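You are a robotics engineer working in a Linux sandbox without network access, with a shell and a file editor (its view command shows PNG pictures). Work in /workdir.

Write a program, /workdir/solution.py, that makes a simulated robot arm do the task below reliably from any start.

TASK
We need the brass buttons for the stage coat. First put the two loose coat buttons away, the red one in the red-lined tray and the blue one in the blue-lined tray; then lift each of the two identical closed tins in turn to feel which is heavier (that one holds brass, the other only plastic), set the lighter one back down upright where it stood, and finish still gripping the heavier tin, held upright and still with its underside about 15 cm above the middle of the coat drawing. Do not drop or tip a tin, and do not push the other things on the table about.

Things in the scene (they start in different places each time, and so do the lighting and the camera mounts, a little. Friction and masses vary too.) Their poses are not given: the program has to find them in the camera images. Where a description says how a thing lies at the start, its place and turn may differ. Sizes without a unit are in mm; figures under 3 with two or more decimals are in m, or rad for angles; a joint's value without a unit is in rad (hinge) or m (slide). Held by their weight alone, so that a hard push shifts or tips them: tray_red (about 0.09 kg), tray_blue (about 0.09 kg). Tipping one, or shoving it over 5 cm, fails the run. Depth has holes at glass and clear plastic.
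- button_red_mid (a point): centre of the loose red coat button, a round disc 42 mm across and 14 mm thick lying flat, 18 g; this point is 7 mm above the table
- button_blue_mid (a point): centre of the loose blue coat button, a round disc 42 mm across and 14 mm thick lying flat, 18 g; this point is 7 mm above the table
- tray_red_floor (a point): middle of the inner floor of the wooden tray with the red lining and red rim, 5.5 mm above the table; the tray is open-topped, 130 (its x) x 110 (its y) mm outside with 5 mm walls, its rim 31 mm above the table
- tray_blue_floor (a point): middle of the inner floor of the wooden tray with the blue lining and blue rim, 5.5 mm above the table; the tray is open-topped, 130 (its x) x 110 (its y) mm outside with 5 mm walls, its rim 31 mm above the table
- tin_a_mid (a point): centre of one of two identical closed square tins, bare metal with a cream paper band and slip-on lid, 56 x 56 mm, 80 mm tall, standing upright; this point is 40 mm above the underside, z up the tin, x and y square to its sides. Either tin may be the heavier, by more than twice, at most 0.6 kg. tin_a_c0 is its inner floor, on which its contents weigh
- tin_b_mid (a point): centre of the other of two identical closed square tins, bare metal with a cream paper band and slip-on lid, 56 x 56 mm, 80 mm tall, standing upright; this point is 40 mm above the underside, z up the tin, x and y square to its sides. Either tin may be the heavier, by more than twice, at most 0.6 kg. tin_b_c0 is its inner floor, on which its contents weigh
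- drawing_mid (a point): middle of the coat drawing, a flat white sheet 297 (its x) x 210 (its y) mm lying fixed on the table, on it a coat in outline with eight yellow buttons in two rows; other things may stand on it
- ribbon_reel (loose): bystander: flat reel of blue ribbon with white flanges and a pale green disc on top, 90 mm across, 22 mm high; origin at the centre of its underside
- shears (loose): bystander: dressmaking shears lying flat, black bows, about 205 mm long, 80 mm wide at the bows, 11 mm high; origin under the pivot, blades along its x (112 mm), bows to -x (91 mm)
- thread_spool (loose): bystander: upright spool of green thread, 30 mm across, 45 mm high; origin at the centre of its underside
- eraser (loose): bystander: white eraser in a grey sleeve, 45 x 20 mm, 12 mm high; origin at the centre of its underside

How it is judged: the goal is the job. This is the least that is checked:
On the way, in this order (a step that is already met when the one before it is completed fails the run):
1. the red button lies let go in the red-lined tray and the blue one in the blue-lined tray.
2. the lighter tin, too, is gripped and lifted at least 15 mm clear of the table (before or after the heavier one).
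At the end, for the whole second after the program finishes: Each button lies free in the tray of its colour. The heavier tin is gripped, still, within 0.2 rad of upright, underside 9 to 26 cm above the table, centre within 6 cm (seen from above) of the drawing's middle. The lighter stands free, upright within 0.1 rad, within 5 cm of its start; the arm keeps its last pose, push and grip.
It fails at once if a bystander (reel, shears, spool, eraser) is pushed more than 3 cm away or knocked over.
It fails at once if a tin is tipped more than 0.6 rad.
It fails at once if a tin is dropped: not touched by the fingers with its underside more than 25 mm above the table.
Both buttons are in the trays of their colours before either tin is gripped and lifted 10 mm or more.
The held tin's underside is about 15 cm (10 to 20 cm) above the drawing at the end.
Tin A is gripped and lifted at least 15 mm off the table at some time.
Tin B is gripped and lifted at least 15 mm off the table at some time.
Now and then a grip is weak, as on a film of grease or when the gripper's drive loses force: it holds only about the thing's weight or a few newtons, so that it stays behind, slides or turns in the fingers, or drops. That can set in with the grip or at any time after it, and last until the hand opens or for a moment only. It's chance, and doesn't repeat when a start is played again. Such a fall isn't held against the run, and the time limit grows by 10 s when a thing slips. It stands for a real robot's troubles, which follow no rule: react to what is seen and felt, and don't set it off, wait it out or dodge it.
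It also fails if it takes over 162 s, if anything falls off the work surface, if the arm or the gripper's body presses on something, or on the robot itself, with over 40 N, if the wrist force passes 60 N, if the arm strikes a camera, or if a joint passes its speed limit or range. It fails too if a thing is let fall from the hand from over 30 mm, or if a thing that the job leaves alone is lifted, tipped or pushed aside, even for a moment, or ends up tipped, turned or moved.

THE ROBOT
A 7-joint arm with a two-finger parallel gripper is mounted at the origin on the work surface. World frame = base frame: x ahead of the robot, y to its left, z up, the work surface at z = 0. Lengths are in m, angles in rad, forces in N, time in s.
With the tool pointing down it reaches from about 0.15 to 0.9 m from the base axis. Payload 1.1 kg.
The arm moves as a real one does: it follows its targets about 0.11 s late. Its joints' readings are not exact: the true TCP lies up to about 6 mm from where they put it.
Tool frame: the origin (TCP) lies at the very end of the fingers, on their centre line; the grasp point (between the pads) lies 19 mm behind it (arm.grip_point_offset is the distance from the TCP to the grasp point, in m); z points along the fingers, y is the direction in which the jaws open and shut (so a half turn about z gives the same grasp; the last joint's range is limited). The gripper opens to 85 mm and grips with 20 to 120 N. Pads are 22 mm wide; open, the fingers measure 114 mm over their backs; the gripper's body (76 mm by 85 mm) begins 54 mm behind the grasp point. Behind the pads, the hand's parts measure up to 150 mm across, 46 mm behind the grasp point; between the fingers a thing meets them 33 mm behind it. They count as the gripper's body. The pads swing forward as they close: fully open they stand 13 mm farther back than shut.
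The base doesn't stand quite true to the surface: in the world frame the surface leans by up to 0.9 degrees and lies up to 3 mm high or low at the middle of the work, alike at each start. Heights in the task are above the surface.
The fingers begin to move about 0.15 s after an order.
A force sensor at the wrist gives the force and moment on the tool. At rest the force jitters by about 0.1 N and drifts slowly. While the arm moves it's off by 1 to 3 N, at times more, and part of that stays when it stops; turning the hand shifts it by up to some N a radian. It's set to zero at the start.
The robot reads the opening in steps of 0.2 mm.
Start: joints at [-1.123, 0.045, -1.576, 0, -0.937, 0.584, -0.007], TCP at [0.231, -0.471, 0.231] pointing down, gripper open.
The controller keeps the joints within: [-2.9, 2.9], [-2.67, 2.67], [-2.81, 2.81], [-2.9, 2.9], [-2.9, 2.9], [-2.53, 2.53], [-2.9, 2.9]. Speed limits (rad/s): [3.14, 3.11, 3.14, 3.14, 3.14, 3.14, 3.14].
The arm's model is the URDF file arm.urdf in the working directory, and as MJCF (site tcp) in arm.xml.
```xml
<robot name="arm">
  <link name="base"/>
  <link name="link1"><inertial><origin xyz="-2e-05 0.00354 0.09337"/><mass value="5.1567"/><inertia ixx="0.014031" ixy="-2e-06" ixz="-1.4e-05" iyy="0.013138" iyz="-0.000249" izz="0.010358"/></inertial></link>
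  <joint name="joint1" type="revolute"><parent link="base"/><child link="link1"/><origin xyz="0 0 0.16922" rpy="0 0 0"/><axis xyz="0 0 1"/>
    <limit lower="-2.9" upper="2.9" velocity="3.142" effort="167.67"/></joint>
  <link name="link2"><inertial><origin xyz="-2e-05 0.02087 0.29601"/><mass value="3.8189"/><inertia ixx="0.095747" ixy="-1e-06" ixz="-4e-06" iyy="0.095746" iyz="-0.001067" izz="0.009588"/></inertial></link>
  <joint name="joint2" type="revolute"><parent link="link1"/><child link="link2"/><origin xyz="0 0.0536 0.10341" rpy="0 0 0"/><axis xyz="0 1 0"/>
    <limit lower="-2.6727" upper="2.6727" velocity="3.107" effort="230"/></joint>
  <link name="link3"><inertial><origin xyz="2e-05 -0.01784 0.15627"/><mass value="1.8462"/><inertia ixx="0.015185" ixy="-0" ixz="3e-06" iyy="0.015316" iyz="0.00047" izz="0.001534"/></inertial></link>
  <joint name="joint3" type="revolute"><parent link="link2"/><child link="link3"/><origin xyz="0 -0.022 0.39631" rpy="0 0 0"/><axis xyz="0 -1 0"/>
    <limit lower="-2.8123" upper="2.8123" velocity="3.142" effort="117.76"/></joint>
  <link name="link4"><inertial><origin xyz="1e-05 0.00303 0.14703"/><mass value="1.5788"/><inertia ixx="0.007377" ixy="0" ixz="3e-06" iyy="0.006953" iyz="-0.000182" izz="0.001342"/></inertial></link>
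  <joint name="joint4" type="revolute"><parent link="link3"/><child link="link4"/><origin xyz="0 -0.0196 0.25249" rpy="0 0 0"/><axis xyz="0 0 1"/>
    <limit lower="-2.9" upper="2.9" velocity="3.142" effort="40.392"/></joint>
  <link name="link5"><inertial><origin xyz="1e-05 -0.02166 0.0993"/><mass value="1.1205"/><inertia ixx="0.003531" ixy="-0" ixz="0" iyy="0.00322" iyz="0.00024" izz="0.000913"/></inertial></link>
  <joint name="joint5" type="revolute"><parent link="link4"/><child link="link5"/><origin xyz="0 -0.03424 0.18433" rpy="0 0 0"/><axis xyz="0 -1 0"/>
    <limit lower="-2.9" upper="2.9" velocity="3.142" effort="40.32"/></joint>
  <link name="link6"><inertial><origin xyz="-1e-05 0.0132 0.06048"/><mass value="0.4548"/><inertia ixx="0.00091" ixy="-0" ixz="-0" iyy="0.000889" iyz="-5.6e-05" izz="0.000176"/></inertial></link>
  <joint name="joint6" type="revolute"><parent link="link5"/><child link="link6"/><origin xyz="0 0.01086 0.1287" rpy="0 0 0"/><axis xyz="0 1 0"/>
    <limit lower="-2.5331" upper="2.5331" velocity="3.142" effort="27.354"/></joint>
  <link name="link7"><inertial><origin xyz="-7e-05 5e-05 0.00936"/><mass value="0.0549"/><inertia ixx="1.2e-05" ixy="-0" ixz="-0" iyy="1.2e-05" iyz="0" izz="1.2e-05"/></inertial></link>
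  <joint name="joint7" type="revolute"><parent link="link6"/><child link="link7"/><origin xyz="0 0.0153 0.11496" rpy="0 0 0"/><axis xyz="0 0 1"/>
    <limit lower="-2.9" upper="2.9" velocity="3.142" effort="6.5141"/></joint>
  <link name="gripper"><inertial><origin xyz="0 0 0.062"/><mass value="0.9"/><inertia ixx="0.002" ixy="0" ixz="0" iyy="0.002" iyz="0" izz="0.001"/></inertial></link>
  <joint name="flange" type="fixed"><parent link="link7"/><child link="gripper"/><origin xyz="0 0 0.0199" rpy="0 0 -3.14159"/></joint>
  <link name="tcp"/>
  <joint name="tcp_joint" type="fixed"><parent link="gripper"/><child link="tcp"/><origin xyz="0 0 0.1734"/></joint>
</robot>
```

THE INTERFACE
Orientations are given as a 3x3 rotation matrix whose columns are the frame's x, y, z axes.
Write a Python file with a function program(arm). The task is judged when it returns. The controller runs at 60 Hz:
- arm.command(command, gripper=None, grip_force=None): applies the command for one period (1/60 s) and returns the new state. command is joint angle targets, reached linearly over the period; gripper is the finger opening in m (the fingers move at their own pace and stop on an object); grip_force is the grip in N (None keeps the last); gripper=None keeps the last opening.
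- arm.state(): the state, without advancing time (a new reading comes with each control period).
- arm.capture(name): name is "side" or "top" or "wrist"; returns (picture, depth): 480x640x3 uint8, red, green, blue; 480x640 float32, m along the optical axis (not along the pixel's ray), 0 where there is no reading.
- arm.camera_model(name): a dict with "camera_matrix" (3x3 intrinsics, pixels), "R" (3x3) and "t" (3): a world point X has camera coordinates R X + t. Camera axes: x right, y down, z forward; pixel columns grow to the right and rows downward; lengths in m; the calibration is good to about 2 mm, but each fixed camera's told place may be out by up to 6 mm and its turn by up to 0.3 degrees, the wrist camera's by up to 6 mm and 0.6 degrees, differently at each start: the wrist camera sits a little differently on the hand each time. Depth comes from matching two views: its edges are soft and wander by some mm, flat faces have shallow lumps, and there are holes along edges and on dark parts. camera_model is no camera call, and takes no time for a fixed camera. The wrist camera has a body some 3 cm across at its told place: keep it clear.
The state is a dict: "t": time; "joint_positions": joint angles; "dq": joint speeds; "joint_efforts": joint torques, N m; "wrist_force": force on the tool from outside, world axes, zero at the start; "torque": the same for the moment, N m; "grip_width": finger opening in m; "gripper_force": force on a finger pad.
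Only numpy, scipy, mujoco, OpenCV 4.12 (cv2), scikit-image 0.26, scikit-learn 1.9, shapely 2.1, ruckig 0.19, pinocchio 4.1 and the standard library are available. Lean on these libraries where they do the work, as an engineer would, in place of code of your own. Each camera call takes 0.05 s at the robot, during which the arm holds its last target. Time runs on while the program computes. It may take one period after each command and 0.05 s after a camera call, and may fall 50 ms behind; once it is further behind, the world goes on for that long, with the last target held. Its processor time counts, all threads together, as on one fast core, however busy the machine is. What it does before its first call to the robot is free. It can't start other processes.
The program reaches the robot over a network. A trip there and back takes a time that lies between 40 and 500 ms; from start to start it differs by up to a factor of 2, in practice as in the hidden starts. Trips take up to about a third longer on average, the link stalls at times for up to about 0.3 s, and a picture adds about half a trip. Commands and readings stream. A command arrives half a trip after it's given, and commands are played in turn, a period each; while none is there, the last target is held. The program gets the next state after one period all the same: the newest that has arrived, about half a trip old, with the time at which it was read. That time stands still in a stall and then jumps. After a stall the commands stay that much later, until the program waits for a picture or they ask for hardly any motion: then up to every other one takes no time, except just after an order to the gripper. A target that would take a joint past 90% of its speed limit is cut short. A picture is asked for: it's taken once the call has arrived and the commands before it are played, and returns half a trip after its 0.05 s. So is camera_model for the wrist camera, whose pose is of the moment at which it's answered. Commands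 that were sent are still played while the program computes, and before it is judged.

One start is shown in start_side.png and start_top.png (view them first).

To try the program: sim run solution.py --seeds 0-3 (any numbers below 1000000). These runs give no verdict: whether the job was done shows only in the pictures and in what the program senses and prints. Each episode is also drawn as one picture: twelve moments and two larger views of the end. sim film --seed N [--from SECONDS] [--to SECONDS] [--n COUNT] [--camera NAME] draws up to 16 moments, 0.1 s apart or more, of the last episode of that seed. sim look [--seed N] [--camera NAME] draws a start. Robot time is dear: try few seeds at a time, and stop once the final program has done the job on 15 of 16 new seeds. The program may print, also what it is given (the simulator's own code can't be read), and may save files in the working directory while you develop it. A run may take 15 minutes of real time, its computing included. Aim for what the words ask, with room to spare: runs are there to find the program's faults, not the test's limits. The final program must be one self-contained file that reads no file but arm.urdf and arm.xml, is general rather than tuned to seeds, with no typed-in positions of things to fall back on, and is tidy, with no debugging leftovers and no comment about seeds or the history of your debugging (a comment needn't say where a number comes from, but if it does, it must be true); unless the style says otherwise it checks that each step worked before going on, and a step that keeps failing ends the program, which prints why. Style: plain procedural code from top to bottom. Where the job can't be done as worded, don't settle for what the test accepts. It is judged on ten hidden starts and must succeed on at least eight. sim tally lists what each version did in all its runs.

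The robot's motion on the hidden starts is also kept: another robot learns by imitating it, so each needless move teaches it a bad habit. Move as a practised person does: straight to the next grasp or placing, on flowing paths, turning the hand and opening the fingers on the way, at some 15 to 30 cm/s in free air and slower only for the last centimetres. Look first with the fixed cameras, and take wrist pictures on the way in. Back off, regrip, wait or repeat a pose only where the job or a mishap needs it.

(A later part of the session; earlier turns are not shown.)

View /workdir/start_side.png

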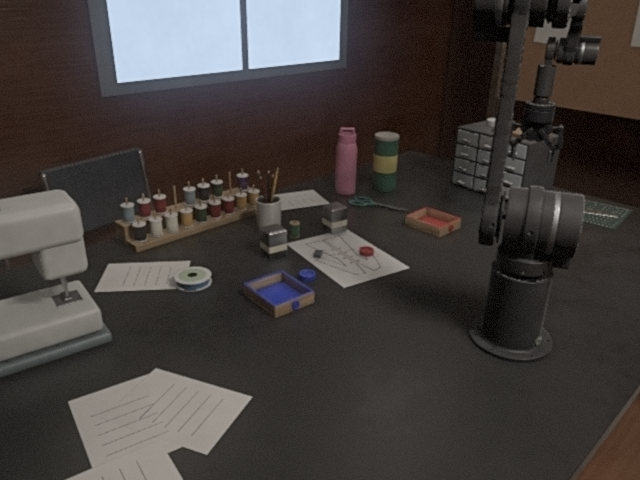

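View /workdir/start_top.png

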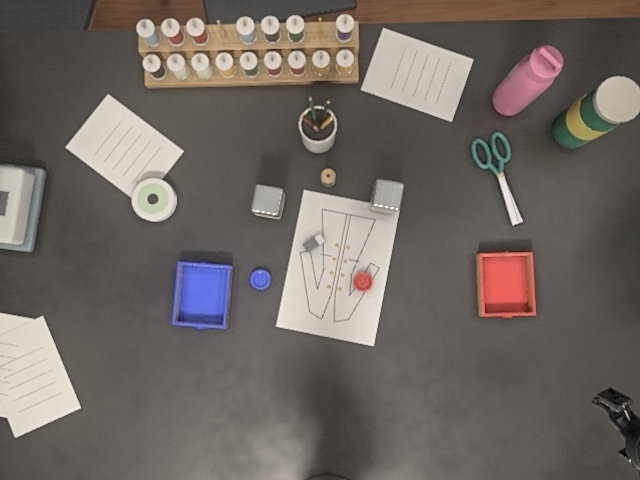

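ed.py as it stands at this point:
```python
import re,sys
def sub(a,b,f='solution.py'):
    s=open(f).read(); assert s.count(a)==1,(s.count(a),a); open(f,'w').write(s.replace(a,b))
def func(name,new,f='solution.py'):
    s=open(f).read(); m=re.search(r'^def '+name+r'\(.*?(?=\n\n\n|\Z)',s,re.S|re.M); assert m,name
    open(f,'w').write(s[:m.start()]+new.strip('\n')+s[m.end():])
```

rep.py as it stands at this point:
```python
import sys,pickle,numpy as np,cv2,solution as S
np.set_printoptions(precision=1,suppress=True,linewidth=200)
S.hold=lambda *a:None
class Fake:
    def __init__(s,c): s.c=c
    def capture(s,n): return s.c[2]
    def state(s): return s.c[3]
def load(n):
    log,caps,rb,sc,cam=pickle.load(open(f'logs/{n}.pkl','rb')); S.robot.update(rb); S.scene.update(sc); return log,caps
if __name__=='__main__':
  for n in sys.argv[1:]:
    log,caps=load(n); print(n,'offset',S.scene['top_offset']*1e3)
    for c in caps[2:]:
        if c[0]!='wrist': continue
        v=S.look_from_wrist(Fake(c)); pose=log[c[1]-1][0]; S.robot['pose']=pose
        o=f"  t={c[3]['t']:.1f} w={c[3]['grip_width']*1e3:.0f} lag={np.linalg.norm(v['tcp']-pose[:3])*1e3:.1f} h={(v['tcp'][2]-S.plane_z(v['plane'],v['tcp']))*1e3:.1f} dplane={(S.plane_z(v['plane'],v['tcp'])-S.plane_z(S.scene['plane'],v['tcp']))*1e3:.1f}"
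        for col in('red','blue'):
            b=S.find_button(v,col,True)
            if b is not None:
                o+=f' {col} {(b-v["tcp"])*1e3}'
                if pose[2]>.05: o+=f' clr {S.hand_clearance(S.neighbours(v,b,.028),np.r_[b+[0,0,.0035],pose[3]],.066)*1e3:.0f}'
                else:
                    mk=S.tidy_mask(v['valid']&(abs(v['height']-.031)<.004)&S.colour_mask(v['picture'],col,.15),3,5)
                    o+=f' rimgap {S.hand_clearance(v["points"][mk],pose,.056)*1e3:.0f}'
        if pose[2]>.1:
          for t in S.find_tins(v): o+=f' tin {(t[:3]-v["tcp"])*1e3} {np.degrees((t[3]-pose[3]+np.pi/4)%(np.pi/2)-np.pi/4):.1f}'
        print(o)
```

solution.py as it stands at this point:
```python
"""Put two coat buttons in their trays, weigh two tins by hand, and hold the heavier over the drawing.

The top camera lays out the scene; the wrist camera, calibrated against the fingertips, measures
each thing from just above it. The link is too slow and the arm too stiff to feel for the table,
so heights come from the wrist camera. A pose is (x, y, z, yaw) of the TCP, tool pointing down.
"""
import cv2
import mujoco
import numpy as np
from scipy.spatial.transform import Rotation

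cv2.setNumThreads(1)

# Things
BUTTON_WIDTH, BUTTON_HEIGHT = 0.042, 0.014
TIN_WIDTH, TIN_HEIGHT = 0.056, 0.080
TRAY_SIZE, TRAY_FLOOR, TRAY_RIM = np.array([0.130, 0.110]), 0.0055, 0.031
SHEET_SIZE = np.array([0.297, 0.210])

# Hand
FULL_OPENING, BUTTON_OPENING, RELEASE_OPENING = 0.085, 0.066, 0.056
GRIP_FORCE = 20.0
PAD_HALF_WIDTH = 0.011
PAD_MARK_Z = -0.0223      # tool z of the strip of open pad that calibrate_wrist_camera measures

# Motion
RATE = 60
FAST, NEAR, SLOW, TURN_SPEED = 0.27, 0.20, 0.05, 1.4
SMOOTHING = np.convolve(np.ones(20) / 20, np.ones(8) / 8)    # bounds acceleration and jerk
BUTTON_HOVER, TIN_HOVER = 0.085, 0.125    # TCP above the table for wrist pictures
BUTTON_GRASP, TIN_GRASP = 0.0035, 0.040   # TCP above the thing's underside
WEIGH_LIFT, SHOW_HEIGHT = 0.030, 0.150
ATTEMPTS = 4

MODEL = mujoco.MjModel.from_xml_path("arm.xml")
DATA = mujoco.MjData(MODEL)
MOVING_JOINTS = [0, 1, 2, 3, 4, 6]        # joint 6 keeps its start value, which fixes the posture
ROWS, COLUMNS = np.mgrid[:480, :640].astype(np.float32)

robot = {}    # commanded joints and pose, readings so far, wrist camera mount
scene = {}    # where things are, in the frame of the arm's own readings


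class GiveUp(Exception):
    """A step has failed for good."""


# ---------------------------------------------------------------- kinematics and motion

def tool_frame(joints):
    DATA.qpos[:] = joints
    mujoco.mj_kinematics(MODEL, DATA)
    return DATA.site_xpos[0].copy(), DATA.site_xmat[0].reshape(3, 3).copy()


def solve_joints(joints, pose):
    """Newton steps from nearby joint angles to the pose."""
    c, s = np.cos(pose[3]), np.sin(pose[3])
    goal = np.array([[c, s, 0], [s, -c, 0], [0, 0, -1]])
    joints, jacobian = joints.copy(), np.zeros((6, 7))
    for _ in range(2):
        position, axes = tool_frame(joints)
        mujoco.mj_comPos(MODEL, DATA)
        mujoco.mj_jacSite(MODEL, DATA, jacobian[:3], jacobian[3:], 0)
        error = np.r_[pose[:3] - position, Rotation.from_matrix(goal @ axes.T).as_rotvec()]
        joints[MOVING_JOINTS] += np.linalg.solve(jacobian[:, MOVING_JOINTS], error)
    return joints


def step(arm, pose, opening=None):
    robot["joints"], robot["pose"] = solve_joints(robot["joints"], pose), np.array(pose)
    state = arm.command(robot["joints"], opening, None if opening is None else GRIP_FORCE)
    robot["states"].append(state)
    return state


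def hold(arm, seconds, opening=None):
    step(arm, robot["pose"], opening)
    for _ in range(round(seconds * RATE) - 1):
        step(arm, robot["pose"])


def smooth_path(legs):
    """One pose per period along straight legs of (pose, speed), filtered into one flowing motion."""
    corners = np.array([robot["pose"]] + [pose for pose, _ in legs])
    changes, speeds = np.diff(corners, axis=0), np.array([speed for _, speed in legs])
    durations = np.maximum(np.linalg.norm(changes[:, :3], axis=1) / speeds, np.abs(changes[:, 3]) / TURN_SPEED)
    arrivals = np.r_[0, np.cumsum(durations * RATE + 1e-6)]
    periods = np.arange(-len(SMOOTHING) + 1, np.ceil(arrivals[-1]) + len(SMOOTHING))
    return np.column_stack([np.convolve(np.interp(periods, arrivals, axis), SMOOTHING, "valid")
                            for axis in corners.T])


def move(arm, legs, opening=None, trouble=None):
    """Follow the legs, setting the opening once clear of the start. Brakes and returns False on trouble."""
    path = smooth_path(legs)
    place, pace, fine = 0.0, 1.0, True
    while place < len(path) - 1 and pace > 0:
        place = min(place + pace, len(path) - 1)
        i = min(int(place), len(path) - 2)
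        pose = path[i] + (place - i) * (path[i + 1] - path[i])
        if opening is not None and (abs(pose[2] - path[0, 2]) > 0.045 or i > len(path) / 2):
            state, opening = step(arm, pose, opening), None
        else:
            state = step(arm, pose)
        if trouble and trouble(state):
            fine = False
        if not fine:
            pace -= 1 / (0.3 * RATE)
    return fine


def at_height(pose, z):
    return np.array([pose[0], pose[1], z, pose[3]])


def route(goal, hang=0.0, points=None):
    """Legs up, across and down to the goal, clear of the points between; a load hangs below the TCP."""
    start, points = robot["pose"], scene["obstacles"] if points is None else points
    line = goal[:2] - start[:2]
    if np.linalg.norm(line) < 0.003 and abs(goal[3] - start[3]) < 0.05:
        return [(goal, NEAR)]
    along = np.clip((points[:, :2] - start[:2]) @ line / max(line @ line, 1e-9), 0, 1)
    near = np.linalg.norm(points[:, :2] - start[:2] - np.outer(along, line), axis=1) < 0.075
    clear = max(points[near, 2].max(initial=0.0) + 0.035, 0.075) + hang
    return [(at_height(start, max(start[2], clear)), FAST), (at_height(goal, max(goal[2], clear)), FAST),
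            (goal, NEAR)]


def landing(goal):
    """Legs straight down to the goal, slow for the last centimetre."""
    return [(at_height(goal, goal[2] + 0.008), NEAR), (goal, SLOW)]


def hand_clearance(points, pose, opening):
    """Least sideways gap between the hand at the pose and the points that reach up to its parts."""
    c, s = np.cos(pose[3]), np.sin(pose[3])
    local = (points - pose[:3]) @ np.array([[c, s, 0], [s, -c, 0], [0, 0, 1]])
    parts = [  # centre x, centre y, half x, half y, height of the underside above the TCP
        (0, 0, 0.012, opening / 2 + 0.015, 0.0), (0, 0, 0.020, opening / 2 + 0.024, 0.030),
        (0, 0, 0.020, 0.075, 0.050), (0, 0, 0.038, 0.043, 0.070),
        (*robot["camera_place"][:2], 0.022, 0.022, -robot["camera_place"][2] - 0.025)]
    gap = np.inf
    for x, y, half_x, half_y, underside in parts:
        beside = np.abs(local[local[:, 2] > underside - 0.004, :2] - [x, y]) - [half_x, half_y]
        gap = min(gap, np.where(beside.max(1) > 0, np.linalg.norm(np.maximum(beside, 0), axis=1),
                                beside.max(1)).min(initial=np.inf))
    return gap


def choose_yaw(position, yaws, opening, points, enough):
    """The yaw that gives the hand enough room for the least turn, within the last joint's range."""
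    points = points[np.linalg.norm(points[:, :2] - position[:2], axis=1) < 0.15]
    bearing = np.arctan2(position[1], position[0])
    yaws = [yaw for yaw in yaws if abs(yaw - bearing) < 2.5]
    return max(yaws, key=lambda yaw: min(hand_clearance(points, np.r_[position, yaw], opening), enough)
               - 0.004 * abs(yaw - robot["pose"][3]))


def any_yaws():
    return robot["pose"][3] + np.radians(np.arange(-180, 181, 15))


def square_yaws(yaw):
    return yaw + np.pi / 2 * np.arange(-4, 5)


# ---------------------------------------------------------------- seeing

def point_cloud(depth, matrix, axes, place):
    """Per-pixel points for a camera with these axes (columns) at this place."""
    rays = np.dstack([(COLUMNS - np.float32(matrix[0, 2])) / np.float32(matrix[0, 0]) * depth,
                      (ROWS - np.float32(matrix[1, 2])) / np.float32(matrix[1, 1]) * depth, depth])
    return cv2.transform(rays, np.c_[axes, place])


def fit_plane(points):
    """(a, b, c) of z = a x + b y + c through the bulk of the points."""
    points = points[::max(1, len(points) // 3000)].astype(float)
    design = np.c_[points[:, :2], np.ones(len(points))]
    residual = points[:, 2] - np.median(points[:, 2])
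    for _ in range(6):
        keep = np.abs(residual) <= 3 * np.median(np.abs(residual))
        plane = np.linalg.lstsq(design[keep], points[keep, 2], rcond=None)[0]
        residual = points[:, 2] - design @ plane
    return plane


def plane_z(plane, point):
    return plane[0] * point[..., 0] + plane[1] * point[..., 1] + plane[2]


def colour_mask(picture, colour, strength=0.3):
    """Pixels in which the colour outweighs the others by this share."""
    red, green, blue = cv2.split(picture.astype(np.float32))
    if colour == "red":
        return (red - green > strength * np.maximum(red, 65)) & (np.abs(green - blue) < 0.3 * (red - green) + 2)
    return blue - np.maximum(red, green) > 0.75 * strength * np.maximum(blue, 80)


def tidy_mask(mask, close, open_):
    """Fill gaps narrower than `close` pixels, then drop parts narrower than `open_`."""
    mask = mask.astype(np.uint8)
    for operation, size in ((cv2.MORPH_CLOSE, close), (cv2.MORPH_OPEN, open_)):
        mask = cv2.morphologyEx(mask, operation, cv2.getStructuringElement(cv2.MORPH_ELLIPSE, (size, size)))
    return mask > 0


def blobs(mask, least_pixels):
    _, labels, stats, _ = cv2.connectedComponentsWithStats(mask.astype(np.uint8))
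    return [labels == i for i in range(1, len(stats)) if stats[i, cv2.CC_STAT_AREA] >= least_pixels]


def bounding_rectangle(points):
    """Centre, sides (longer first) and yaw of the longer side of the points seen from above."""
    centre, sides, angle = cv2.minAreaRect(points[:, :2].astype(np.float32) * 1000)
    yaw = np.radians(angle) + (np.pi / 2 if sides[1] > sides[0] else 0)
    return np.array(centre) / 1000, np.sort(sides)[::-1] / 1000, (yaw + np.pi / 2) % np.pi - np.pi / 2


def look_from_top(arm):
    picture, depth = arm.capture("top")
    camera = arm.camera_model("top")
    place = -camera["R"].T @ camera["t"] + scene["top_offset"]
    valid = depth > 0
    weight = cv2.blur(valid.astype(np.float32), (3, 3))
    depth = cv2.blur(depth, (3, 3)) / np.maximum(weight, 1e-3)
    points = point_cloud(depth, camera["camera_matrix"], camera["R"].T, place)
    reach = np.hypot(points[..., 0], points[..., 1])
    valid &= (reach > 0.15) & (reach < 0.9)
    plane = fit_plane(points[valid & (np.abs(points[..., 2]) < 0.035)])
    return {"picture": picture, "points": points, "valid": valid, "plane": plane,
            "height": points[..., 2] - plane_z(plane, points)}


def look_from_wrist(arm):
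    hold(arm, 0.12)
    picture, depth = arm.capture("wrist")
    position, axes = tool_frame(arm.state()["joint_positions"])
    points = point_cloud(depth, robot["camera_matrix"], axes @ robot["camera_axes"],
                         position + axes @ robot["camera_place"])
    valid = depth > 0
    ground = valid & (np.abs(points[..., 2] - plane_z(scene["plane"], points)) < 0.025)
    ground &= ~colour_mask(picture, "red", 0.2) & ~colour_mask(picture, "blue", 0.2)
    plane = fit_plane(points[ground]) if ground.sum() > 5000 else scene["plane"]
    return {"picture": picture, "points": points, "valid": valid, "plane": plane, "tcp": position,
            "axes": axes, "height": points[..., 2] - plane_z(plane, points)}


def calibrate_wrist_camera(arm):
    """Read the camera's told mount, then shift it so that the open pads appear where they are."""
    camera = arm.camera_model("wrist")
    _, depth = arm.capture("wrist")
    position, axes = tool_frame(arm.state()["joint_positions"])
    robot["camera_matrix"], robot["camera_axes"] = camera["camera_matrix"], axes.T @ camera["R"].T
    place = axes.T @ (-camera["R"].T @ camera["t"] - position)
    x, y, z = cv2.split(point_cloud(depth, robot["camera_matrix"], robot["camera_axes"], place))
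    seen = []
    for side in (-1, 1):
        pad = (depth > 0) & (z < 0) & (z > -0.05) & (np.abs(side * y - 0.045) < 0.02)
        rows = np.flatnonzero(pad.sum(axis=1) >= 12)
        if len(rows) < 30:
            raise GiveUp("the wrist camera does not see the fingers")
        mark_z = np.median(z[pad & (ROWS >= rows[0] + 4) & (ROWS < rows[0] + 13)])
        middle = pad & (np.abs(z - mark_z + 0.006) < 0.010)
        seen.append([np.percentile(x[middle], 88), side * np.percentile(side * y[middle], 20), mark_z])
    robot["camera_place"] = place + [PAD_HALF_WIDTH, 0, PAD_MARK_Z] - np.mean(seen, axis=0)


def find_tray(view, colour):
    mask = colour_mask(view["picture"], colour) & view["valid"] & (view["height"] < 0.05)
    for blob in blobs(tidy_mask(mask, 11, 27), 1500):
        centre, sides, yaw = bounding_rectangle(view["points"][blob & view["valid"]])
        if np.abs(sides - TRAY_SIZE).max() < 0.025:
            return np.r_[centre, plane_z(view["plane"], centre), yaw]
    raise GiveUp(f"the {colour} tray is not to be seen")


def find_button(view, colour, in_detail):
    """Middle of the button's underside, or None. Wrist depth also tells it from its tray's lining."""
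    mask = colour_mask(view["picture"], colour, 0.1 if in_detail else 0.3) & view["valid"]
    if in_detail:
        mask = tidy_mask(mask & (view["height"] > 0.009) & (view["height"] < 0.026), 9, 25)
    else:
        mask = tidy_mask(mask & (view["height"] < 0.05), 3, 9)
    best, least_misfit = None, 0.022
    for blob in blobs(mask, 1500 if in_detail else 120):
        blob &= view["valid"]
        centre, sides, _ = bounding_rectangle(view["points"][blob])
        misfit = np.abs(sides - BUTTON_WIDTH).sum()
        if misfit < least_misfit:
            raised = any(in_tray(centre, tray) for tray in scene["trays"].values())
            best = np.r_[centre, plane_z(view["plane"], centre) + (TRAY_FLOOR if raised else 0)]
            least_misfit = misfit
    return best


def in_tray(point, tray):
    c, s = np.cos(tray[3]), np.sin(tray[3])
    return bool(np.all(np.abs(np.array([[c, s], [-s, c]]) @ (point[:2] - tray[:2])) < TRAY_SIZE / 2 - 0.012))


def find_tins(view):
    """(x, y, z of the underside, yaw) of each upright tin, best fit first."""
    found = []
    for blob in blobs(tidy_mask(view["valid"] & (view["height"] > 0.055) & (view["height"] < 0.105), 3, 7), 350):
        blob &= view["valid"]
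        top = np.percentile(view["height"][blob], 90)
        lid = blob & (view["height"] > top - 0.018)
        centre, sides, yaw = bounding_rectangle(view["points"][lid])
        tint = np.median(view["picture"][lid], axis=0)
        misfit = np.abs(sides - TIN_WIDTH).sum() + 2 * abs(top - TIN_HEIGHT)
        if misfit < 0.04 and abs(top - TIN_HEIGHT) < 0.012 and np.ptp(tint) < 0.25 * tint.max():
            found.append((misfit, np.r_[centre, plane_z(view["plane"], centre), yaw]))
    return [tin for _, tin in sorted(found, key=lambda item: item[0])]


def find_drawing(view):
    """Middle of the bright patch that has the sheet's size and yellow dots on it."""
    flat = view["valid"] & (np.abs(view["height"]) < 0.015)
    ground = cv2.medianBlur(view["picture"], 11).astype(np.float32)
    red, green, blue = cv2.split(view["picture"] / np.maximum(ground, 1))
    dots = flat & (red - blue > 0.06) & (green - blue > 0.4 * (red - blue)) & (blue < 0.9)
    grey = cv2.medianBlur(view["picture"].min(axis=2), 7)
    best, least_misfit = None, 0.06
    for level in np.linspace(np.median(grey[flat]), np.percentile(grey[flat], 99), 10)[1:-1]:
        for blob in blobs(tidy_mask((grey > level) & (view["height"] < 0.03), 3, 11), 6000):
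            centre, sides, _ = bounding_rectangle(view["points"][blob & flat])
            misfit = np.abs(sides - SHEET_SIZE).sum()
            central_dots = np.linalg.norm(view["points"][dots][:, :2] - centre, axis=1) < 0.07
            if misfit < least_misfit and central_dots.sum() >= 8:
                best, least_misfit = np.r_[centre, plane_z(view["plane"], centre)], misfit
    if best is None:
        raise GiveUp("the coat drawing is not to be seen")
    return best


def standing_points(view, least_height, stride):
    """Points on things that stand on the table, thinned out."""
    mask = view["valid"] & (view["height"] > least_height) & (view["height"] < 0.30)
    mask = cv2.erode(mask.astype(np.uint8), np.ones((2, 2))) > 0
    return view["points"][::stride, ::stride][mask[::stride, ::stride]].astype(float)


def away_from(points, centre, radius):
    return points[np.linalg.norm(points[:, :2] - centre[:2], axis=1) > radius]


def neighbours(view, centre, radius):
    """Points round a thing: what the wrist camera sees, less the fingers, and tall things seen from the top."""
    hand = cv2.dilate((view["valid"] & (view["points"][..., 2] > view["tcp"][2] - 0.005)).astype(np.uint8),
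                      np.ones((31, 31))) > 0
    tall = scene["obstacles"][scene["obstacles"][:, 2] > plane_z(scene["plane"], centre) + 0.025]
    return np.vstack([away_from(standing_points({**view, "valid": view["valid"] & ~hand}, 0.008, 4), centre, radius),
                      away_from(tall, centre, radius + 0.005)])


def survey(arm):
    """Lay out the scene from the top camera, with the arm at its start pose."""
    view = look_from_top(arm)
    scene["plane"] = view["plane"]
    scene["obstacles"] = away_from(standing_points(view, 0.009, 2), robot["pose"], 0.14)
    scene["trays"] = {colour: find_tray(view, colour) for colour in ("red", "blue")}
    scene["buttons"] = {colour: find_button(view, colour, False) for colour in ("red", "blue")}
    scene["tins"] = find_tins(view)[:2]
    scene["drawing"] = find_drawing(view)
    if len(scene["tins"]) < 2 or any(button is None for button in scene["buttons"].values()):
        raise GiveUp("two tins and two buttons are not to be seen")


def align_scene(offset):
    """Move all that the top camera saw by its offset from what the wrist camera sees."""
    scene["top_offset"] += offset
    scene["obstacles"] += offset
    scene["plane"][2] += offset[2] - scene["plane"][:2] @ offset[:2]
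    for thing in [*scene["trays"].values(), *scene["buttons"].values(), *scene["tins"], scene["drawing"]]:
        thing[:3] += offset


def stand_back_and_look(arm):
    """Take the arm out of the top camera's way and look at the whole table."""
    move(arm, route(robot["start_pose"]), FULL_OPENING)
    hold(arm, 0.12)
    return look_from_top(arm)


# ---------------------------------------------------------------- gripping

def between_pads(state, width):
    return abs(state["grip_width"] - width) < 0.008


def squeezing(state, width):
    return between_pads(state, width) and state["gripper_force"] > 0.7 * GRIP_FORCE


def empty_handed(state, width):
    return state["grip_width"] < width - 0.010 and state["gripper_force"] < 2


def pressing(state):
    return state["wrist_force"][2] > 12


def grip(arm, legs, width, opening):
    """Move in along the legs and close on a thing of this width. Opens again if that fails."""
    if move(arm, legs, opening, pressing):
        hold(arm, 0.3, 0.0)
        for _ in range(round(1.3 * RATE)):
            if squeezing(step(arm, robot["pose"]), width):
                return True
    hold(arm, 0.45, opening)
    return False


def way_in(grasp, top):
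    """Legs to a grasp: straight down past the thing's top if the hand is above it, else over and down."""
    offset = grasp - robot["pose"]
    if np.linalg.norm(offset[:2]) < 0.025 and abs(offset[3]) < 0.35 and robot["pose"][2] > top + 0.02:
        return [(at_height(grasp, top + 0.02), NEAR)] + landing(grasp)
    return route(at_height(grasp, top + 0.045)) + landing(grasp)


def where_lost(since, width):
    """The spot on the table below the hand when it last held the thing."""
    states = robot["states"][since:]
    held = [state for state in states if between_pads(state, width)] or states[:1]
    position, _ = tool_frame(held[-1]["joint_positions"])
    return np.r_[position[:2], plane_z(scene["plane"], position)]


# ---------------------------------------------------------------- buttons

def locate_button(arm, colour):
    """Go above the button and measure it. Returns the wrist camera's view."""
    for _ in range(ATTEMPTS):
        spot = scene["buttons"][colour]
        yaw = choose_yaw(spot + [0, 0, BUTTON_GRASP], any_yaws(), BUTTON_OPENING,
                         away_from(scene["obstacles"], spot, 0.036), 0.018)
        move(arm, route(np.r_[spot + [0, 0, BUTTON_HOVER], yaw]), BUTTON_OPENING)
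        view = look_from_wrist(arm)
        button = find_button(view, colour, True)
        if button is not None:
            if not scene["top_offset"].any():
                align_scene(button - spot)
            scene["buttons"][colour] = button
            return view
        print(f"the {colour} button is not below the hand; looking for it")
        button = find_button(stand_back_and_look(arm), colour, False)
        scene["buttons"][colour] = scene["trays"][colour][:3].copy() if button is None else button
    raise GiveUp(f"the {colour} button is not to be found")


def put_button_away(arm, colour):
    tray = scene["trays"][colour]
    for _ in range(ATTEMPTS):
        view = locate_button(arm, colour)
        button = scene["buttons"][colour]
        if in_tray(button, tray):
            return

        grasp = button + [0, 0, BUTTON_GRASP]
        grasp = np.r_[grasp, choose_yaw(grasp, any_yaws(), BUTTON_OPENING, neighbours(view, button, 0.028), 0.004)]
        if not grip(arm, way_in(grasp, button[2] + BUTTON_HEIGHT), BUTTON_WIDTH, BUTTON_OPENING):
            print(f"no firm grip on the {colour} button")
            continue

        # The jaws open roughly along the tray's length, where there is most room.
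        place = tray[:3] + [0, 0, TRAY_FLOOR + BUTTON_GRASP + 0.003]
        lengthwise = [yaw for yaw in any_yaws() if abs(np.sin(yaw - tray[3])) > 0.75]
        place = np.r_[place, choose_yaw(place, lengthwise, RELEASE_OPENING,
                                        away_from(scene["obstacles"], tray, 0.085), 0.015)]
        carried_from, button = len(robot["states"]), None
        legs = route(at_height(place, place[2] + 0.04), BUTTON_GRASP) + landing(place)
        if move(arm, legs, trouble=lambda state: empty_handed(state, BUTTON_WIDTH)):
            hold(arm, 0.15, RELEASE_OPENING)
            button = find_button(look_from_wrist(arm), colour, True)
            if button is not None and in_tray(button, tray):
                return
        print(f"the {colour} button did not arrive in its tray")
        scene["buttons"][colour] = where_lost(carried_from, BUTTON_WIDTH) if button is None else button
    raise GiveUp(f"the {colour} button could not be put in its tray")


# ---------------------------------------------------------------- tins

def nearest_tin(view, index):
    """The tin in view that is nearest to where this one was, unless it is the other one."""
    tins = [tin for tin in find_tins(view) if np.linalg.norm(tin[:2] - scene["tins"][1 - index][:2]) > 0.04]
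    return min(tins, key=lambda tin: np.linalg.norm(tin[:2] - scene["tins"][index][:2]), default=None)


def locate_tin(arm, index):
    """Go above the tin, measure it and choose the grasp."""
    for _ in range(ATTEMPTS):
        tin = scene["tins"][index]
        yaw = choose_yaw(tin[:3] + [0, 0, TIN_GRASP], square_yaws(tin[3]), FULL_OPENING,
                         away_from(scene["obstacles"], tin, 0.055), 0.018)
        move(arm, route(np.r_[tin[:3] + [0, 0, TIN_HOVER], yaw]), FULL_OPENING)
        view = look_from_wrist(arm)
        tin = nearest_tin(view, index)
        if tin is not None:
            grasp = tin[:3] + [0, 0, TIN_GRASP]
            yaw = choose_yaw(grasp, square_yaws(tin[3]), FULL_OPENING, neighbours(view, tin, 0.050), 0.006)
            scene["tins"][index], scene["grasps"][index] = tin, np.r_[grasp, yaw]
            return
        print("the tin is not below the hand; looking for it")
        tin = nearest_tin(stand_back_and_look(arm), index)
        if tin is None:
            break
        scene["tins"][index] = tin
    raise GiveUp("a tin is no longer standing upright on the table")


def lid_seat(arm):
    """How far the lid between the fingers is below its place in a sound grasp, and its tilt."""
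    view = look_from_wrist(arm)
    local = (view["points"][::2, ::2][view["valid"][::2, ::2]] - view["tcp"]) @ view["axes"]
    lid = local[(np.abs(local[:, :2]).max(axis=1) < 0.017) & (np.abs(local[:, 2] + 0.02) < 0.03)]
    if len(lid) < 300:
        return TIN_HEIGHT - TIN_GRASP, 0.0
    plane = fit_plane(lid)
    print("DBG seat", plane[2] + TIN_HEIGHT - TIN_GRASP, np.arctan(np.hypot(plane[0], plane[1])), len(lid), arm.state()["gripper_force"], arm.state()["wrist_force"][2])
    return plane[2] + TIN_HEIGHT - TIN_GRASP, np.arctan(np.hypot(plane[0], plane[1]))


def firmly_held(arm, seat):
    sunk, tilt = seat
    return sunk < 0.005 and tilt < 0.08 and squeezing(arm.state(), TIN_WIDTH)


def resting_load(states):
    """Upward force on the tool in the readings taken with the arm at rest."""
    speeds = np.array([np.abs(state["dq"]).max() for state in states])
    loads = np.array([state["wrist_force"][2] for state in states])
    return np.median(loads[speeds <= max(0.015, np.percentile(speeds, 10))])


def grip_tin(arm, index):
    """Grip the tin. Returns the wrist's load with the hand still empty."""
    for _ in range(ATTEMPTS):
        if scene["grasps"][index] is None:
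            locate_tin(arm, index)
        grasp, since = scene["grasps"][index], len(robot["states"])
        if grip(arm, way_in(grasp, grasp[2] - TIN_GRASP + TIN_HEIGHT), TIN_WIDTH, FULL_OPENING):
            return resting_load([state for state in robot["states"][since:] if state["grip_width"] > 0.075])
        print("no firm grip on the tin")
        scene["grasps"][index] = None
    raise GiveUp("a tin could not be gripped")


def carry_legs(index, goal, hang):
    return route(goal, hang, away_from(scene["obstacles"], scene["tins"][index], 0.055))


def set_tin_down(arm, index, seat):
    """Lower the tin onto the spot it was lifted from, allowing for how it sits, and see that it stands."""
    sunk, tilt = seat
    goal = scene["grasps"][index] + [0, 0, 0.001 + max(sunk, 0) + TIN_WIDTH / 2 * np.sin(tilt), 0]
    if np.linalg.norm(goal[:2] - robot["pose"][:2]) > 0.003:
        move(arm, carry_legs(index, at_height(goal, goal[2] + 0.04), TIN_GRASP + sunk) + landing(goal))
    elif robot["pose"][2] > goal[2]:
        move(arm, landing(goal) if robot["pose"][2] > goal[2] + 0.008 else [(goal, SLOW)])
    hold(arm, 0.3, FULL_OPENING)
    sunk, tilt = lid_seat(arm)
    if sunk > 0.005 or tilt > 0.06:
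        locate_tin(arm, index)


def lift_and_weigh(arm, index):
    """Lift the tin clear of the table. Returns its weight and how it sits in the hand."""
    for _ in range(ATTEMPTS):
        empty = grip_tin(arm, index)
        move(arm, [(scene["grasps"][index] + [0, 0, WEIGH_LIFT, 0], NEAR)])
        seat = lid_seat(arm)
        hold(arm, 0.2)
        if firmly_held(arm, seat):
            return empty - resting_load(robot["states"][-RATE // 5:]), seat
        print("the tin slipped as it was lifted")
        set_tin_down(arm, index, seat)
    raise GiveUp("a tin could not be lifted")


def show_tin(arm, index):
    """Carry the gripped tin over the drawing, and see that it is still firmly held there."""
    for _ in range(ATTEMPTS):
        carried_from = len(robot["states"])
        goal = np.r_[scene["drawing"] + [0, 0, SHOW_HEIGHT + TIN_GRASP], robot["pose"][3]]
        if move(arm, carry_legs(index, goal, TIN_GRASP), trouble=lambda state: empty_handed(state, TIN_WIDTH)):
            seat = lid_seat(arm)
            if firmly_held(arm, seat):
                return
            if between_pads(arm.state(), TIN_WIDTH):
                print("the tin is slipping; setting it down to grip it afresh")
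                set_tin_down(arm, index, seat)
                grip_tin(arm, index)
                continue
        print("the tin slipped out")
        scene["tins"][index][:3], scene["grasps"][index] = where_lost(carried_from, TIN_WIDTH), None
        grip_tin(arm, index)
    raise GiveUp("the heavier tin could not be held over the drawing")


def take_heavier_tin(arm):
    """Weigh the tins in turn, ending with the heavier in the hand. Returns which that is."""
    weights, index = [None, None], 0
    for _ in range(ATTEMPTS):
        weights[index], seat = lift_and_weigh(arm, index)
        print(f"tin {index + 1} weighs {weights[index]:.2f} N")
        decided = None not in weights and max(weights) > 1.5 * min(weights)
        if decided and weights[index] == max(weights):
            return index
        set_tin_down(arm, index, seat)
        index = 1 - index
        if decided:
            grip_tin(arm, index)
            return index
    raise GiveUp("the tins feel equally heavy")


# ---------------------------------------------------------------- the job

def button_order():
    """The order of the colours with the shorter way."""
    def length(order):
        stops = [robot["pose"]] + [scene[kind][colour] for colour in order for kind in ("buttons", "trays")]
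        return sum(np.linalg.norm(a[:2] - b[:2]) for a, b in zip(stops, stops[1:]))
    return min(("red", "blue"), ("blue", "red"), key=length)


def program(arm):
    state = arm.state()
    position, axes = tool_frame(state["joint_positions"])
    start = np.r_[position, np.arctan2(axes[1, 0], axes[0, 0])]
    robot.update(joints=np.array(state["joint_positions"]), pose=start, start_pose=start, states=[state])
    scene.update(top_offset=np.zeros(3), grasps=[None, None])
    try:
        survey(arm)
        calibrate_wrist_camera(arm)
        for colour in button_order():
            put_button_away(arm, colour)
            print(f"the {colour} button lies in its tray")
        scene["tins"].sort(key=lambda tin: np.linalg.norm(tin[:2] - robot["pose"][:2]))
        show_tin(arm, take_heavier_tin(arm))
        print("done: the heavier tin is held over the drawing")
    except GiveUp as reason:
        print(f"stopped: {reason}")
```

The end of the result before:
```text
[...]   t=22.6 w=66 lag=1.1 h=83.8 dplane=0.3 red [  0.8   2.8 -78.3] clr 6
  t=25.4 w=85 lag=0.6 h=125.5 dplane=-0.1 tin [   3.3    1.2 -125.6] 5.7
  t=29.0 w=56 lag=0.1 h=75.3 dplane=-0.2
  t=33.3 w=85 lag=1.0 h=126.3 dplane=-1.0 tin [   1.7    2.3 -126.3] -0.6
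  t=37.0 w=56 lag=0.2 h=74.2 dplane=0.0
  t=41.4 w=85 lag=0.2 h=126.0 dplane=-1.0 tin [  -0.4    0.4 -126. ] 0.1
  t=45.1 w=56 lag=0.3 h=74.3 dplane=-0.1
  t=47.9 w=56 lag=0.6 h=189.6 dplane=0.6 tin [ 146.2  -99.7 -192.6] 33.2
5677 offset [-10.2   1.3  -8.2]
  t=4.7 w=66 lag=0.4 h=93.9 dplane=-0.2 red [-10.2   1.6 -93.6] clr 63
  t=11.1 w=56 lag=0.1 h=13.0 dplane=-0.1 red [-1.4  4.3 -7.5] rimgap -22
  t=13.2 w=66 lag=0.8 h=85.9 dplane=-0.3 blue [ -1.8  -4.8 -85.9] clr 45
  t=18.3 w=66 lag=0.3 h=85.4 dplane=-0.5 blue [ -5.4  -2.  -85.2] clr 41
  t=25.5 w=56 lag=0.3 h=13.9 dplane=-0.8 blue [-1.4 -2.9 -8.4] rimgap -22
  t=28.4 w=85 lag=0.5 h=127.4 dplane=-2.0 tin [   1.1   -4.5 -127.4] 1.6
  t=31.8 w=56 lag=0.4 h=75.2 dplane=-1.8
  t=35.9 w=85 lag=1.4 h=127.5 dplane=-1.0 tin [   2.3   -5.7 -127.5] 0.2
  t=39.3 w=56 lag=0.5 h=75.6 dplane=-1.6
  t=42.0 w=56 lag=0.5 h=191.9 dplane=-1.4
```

```bash
cd /workdir; cat > e1.py <<'E'
from ed import *
func('grip','''
def grip(arm, legs, width, opening):
    """Move in along the legs and close on a thing of this width. Opens again if that fails."""
    if not move(arm, legs, opening, pressing):
        return False
    hold(arm, 0.3, 0.0)
    for _ in range(round(1.3 * RATE)):
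        if squeezing(step(arm, robot["pose"]), width):
            return True
    hold(arm, 0.45, opening)
    return False
''')
E
python e1.py; sed -i 's/v\["points"\]\[mk\]/v["points"][mk\&v["valid"]]/' rep.py; cat solution.py spy.py > dev.py; time sim run dev.py --seeds 3-8
```

```text
seed 3: ran (47.11 s, 0.23 s of it while the program computed)
  peaks (forces smoothed over 0.04 s; joint_speed as a share of its limit): {'wrist_N': 13.22, 'joint_speed': 0.22}
  printed:
    LOG logs/9315.pkl
    the blue button lies in its tray
    the red button lies in its tray
    DBG seat 0.012679998395983959 0.01463354695440544 2721 30.006100460886955 -2.650254518320283
    the tin slipped as it was lifted
    DBG seat 0.013878035870546222 0.027193071326850827 2686 0.0 -0.13675439290027702
    DBG seat -0.0005885948494317381 0.02509831355188457 3274 21.600246727466583 -2.3495680211496937
    tin 1 weighs 2.16 N
    DBG seat 0.0007535187389358378 0.02570501476527593 3207 0.0 -0.010539804893049324
    DBG seat -0.0016743408365911955 0.02734981894256153 3342 42.49145597219467 -5.133799872747842
    tin 2 weighs 5.74 N
    DBG seat 0.0023349784916508326 0.03278983710552014 3165 42.48269408941269 -5.23083190125751
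    done: the heavier tin is held over the drawing
seed 4: ran (39.33 s, 0.22 s of it while the program computed)
  peaks (forces smoothed over 0.04 s; joint_speed as a share of its limit): {'wrist_N': 12.37, 'joint_speed': 0.24}
  printed:
    LOG logs/9320.pkl
    the red button lies in its tray
    the blue button lies in its tray
    DBG seat -0.001492610564864133 0.0194770907575099 3028 21.443003565073013 -2.329706411870083
    tin 1 weighs 2.34 N
    DBG seat -0.0005847779587329766 0.021889211842987373 2995 0.0 0.0717227446996116
    DBG seat -1.221542868248826e-05 0.018996813354784266 2963 22.411475479602814 -5.806804279757644
    tin 2 weighs 5.82 N
    DBG seat -3.33693095360757e-05 0.01973681165326731 2971 22.412061542272568 -5.752505248476094
    done: the heavier tin is held over the drawing
seed 5: ran (38.33 s, 0.2 s of it while the program computed)
  peaks (forces smoothed over 0.04 s; joint_speed as a share of its limit): {'wrist_N': 12.19, 'joint_speed': 0.21}
  printed:
    LOG logs/9318.pkl
    the blue button lies in its tray
    the red button lies in its tray
    DBG seat -0.001033827486149476 0.02354578619142164 3155 21.418056786060333 -1.8795903192563015
    tin 1 weighs 1.80 N
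    DBG seat 0.0004437467280894239 0.030996879897761002 3100 0.0 -0.10349655147137349
    DBG seat -0.0011623396266765354 0.025505801249440907 3166 22.23593920469284 -5.121958937475945
    tin 2 weighs 5.12 N
    DBG seat -0.0011927625225529453 0.02142978689387892 3166 22.264615148305893 -5.145680872604777
    done: the heavier tin is held over the drawing
seed 6: ran (45.84 s, 0.23 s of it while the program computed)
  peaks (forces smoothed over 0.04 s; joint_speed as a share of its limit): {'wrist_N': 11.78, 'joint_speed': 0.32}
  printed:
    LOG logs/9321.pkl
    the red button lies in its tray
    the blue button lies in its tray
    DBG seat 0.0004264600041966743 0.02527024540092873 3318 22.26417750120163 -5.083903326506901
    tin 1 weighs 5.27 N
    DBG seat 0.002433558468571226 0.02547168957951855 3235 0.0 0.0846853967412176
    DBG seat 0.00015305236167389297 0.021019235337570656 3337 21.57675191760063 -2.2496511328973083
    tin 2 weighs 2.55 N
    DBG seat 0.0014086117271040269 0.023485541243452514 3281 0.0 -0.03741147755701517
    DBG seat 0.0003882269164331639 0.023313918153490987 3305 22.346413135528564 -5.009471783893778
    done: the heavier tin is held over the drawing
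seed 7: ran (44.85 s, 0.2 s of it while the program computed)
  peaks (forces smoothed over 0.04 s; joint_speed as a share of its limit): {'wrist_N': 11.35, 'joint_speed': 0.2}
  printed:
    LOG logs/11230.pkl
    the blue button lies in its tray
    the red button lies in its tray
    DBG seat 0.0002972777654265679 0.02327266512169885 3198 27.069265097379684 -4.981173180713737
    tin 1 weighs 5.03 N
    DBG seat 0.0023971917362995768 0.03114286306556064 3128 0.0 0.3998876390203318
    DBG seat 0.00035056820345301387 0.03062819203512125 3213 23.068150682374835 -1.8044332668236258
    tin 2 weighs 1.73 N
    DBG seat 0.0023201011508111394 0.029116432072022868 3147 0.0 -0.01010469150581238
    the tin slipped out
    DBG seat 0.0008929101358791797 0.03267182500189909 3212 22.655157269909978 -4.685733330496072
    done: the heavier tin is held over the drawing
seed 8: ran (53.95 s, 0.22 s of it while the program computed)
  peaks (forces smoothed over 0.04 s; joint_speed as a share of its limit): {'wrist_N': 13.65, 'joint_speed': 0.22}
  printed:
    LOG logs/11233.pkl
    the blue button lies in its tray
    the red button lies in its tray
    DBG seat -0.0015439504561889916 0.030157712793196026 3237 22.223685532808304 -1.7514426048638942
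    tin 1 weighs 1.75 N
    DBG seat -4.269873057655138e-05 0.031922216668368746 3160 0.0 0.07212687909022521
    DBG seat 0.010930298513794907 0.013747192826442304 2673 31.87974438071251 -4.917296104871496
    the tin slipped as it was lifted
    DBG seat 0.011210211659668685 0.03242453587422944 2679 0.0 -0.26310148817354084
    DBG seat 0.01238813171000347 0.021634121528130615 2636 31.19316279888153 -4.671648132280175
    the tin slipped as it was lifted
    DBG seat 0.013463370675135436 0.03276614902965739 2600 0.0 -0.03387317127144352
    DBG seat -0.000569591987542209 0.02889132407571287 3171 22.18146711587906 -4.841873905002088
    tin 2 weighs 4.74 N
    DBG seat -0.0006028766437874214 0.03108239654015073 3170 22.18642920255661 -4.770723538794864
    done: the heavier tin is held over the drawing
seed 3 drawn, picture: /workdir/pics/film_47_3.png
seed 4 drawn, picture: /workdir/pics/film_47_4.png
seed 5 drawn, picture: /workdir/pics/film_47_5.png
seed 6 drawn, picture: /workdir/pics/film_47_6.png
seed 7 drawn, picture: /workdir/pics/film_47_7.png
seed 8 drawn, picture: /workdir/pics/film_47_8.png
6 run

real	1m29.363s
user	0m0.028s
sys	0m0.008s
```

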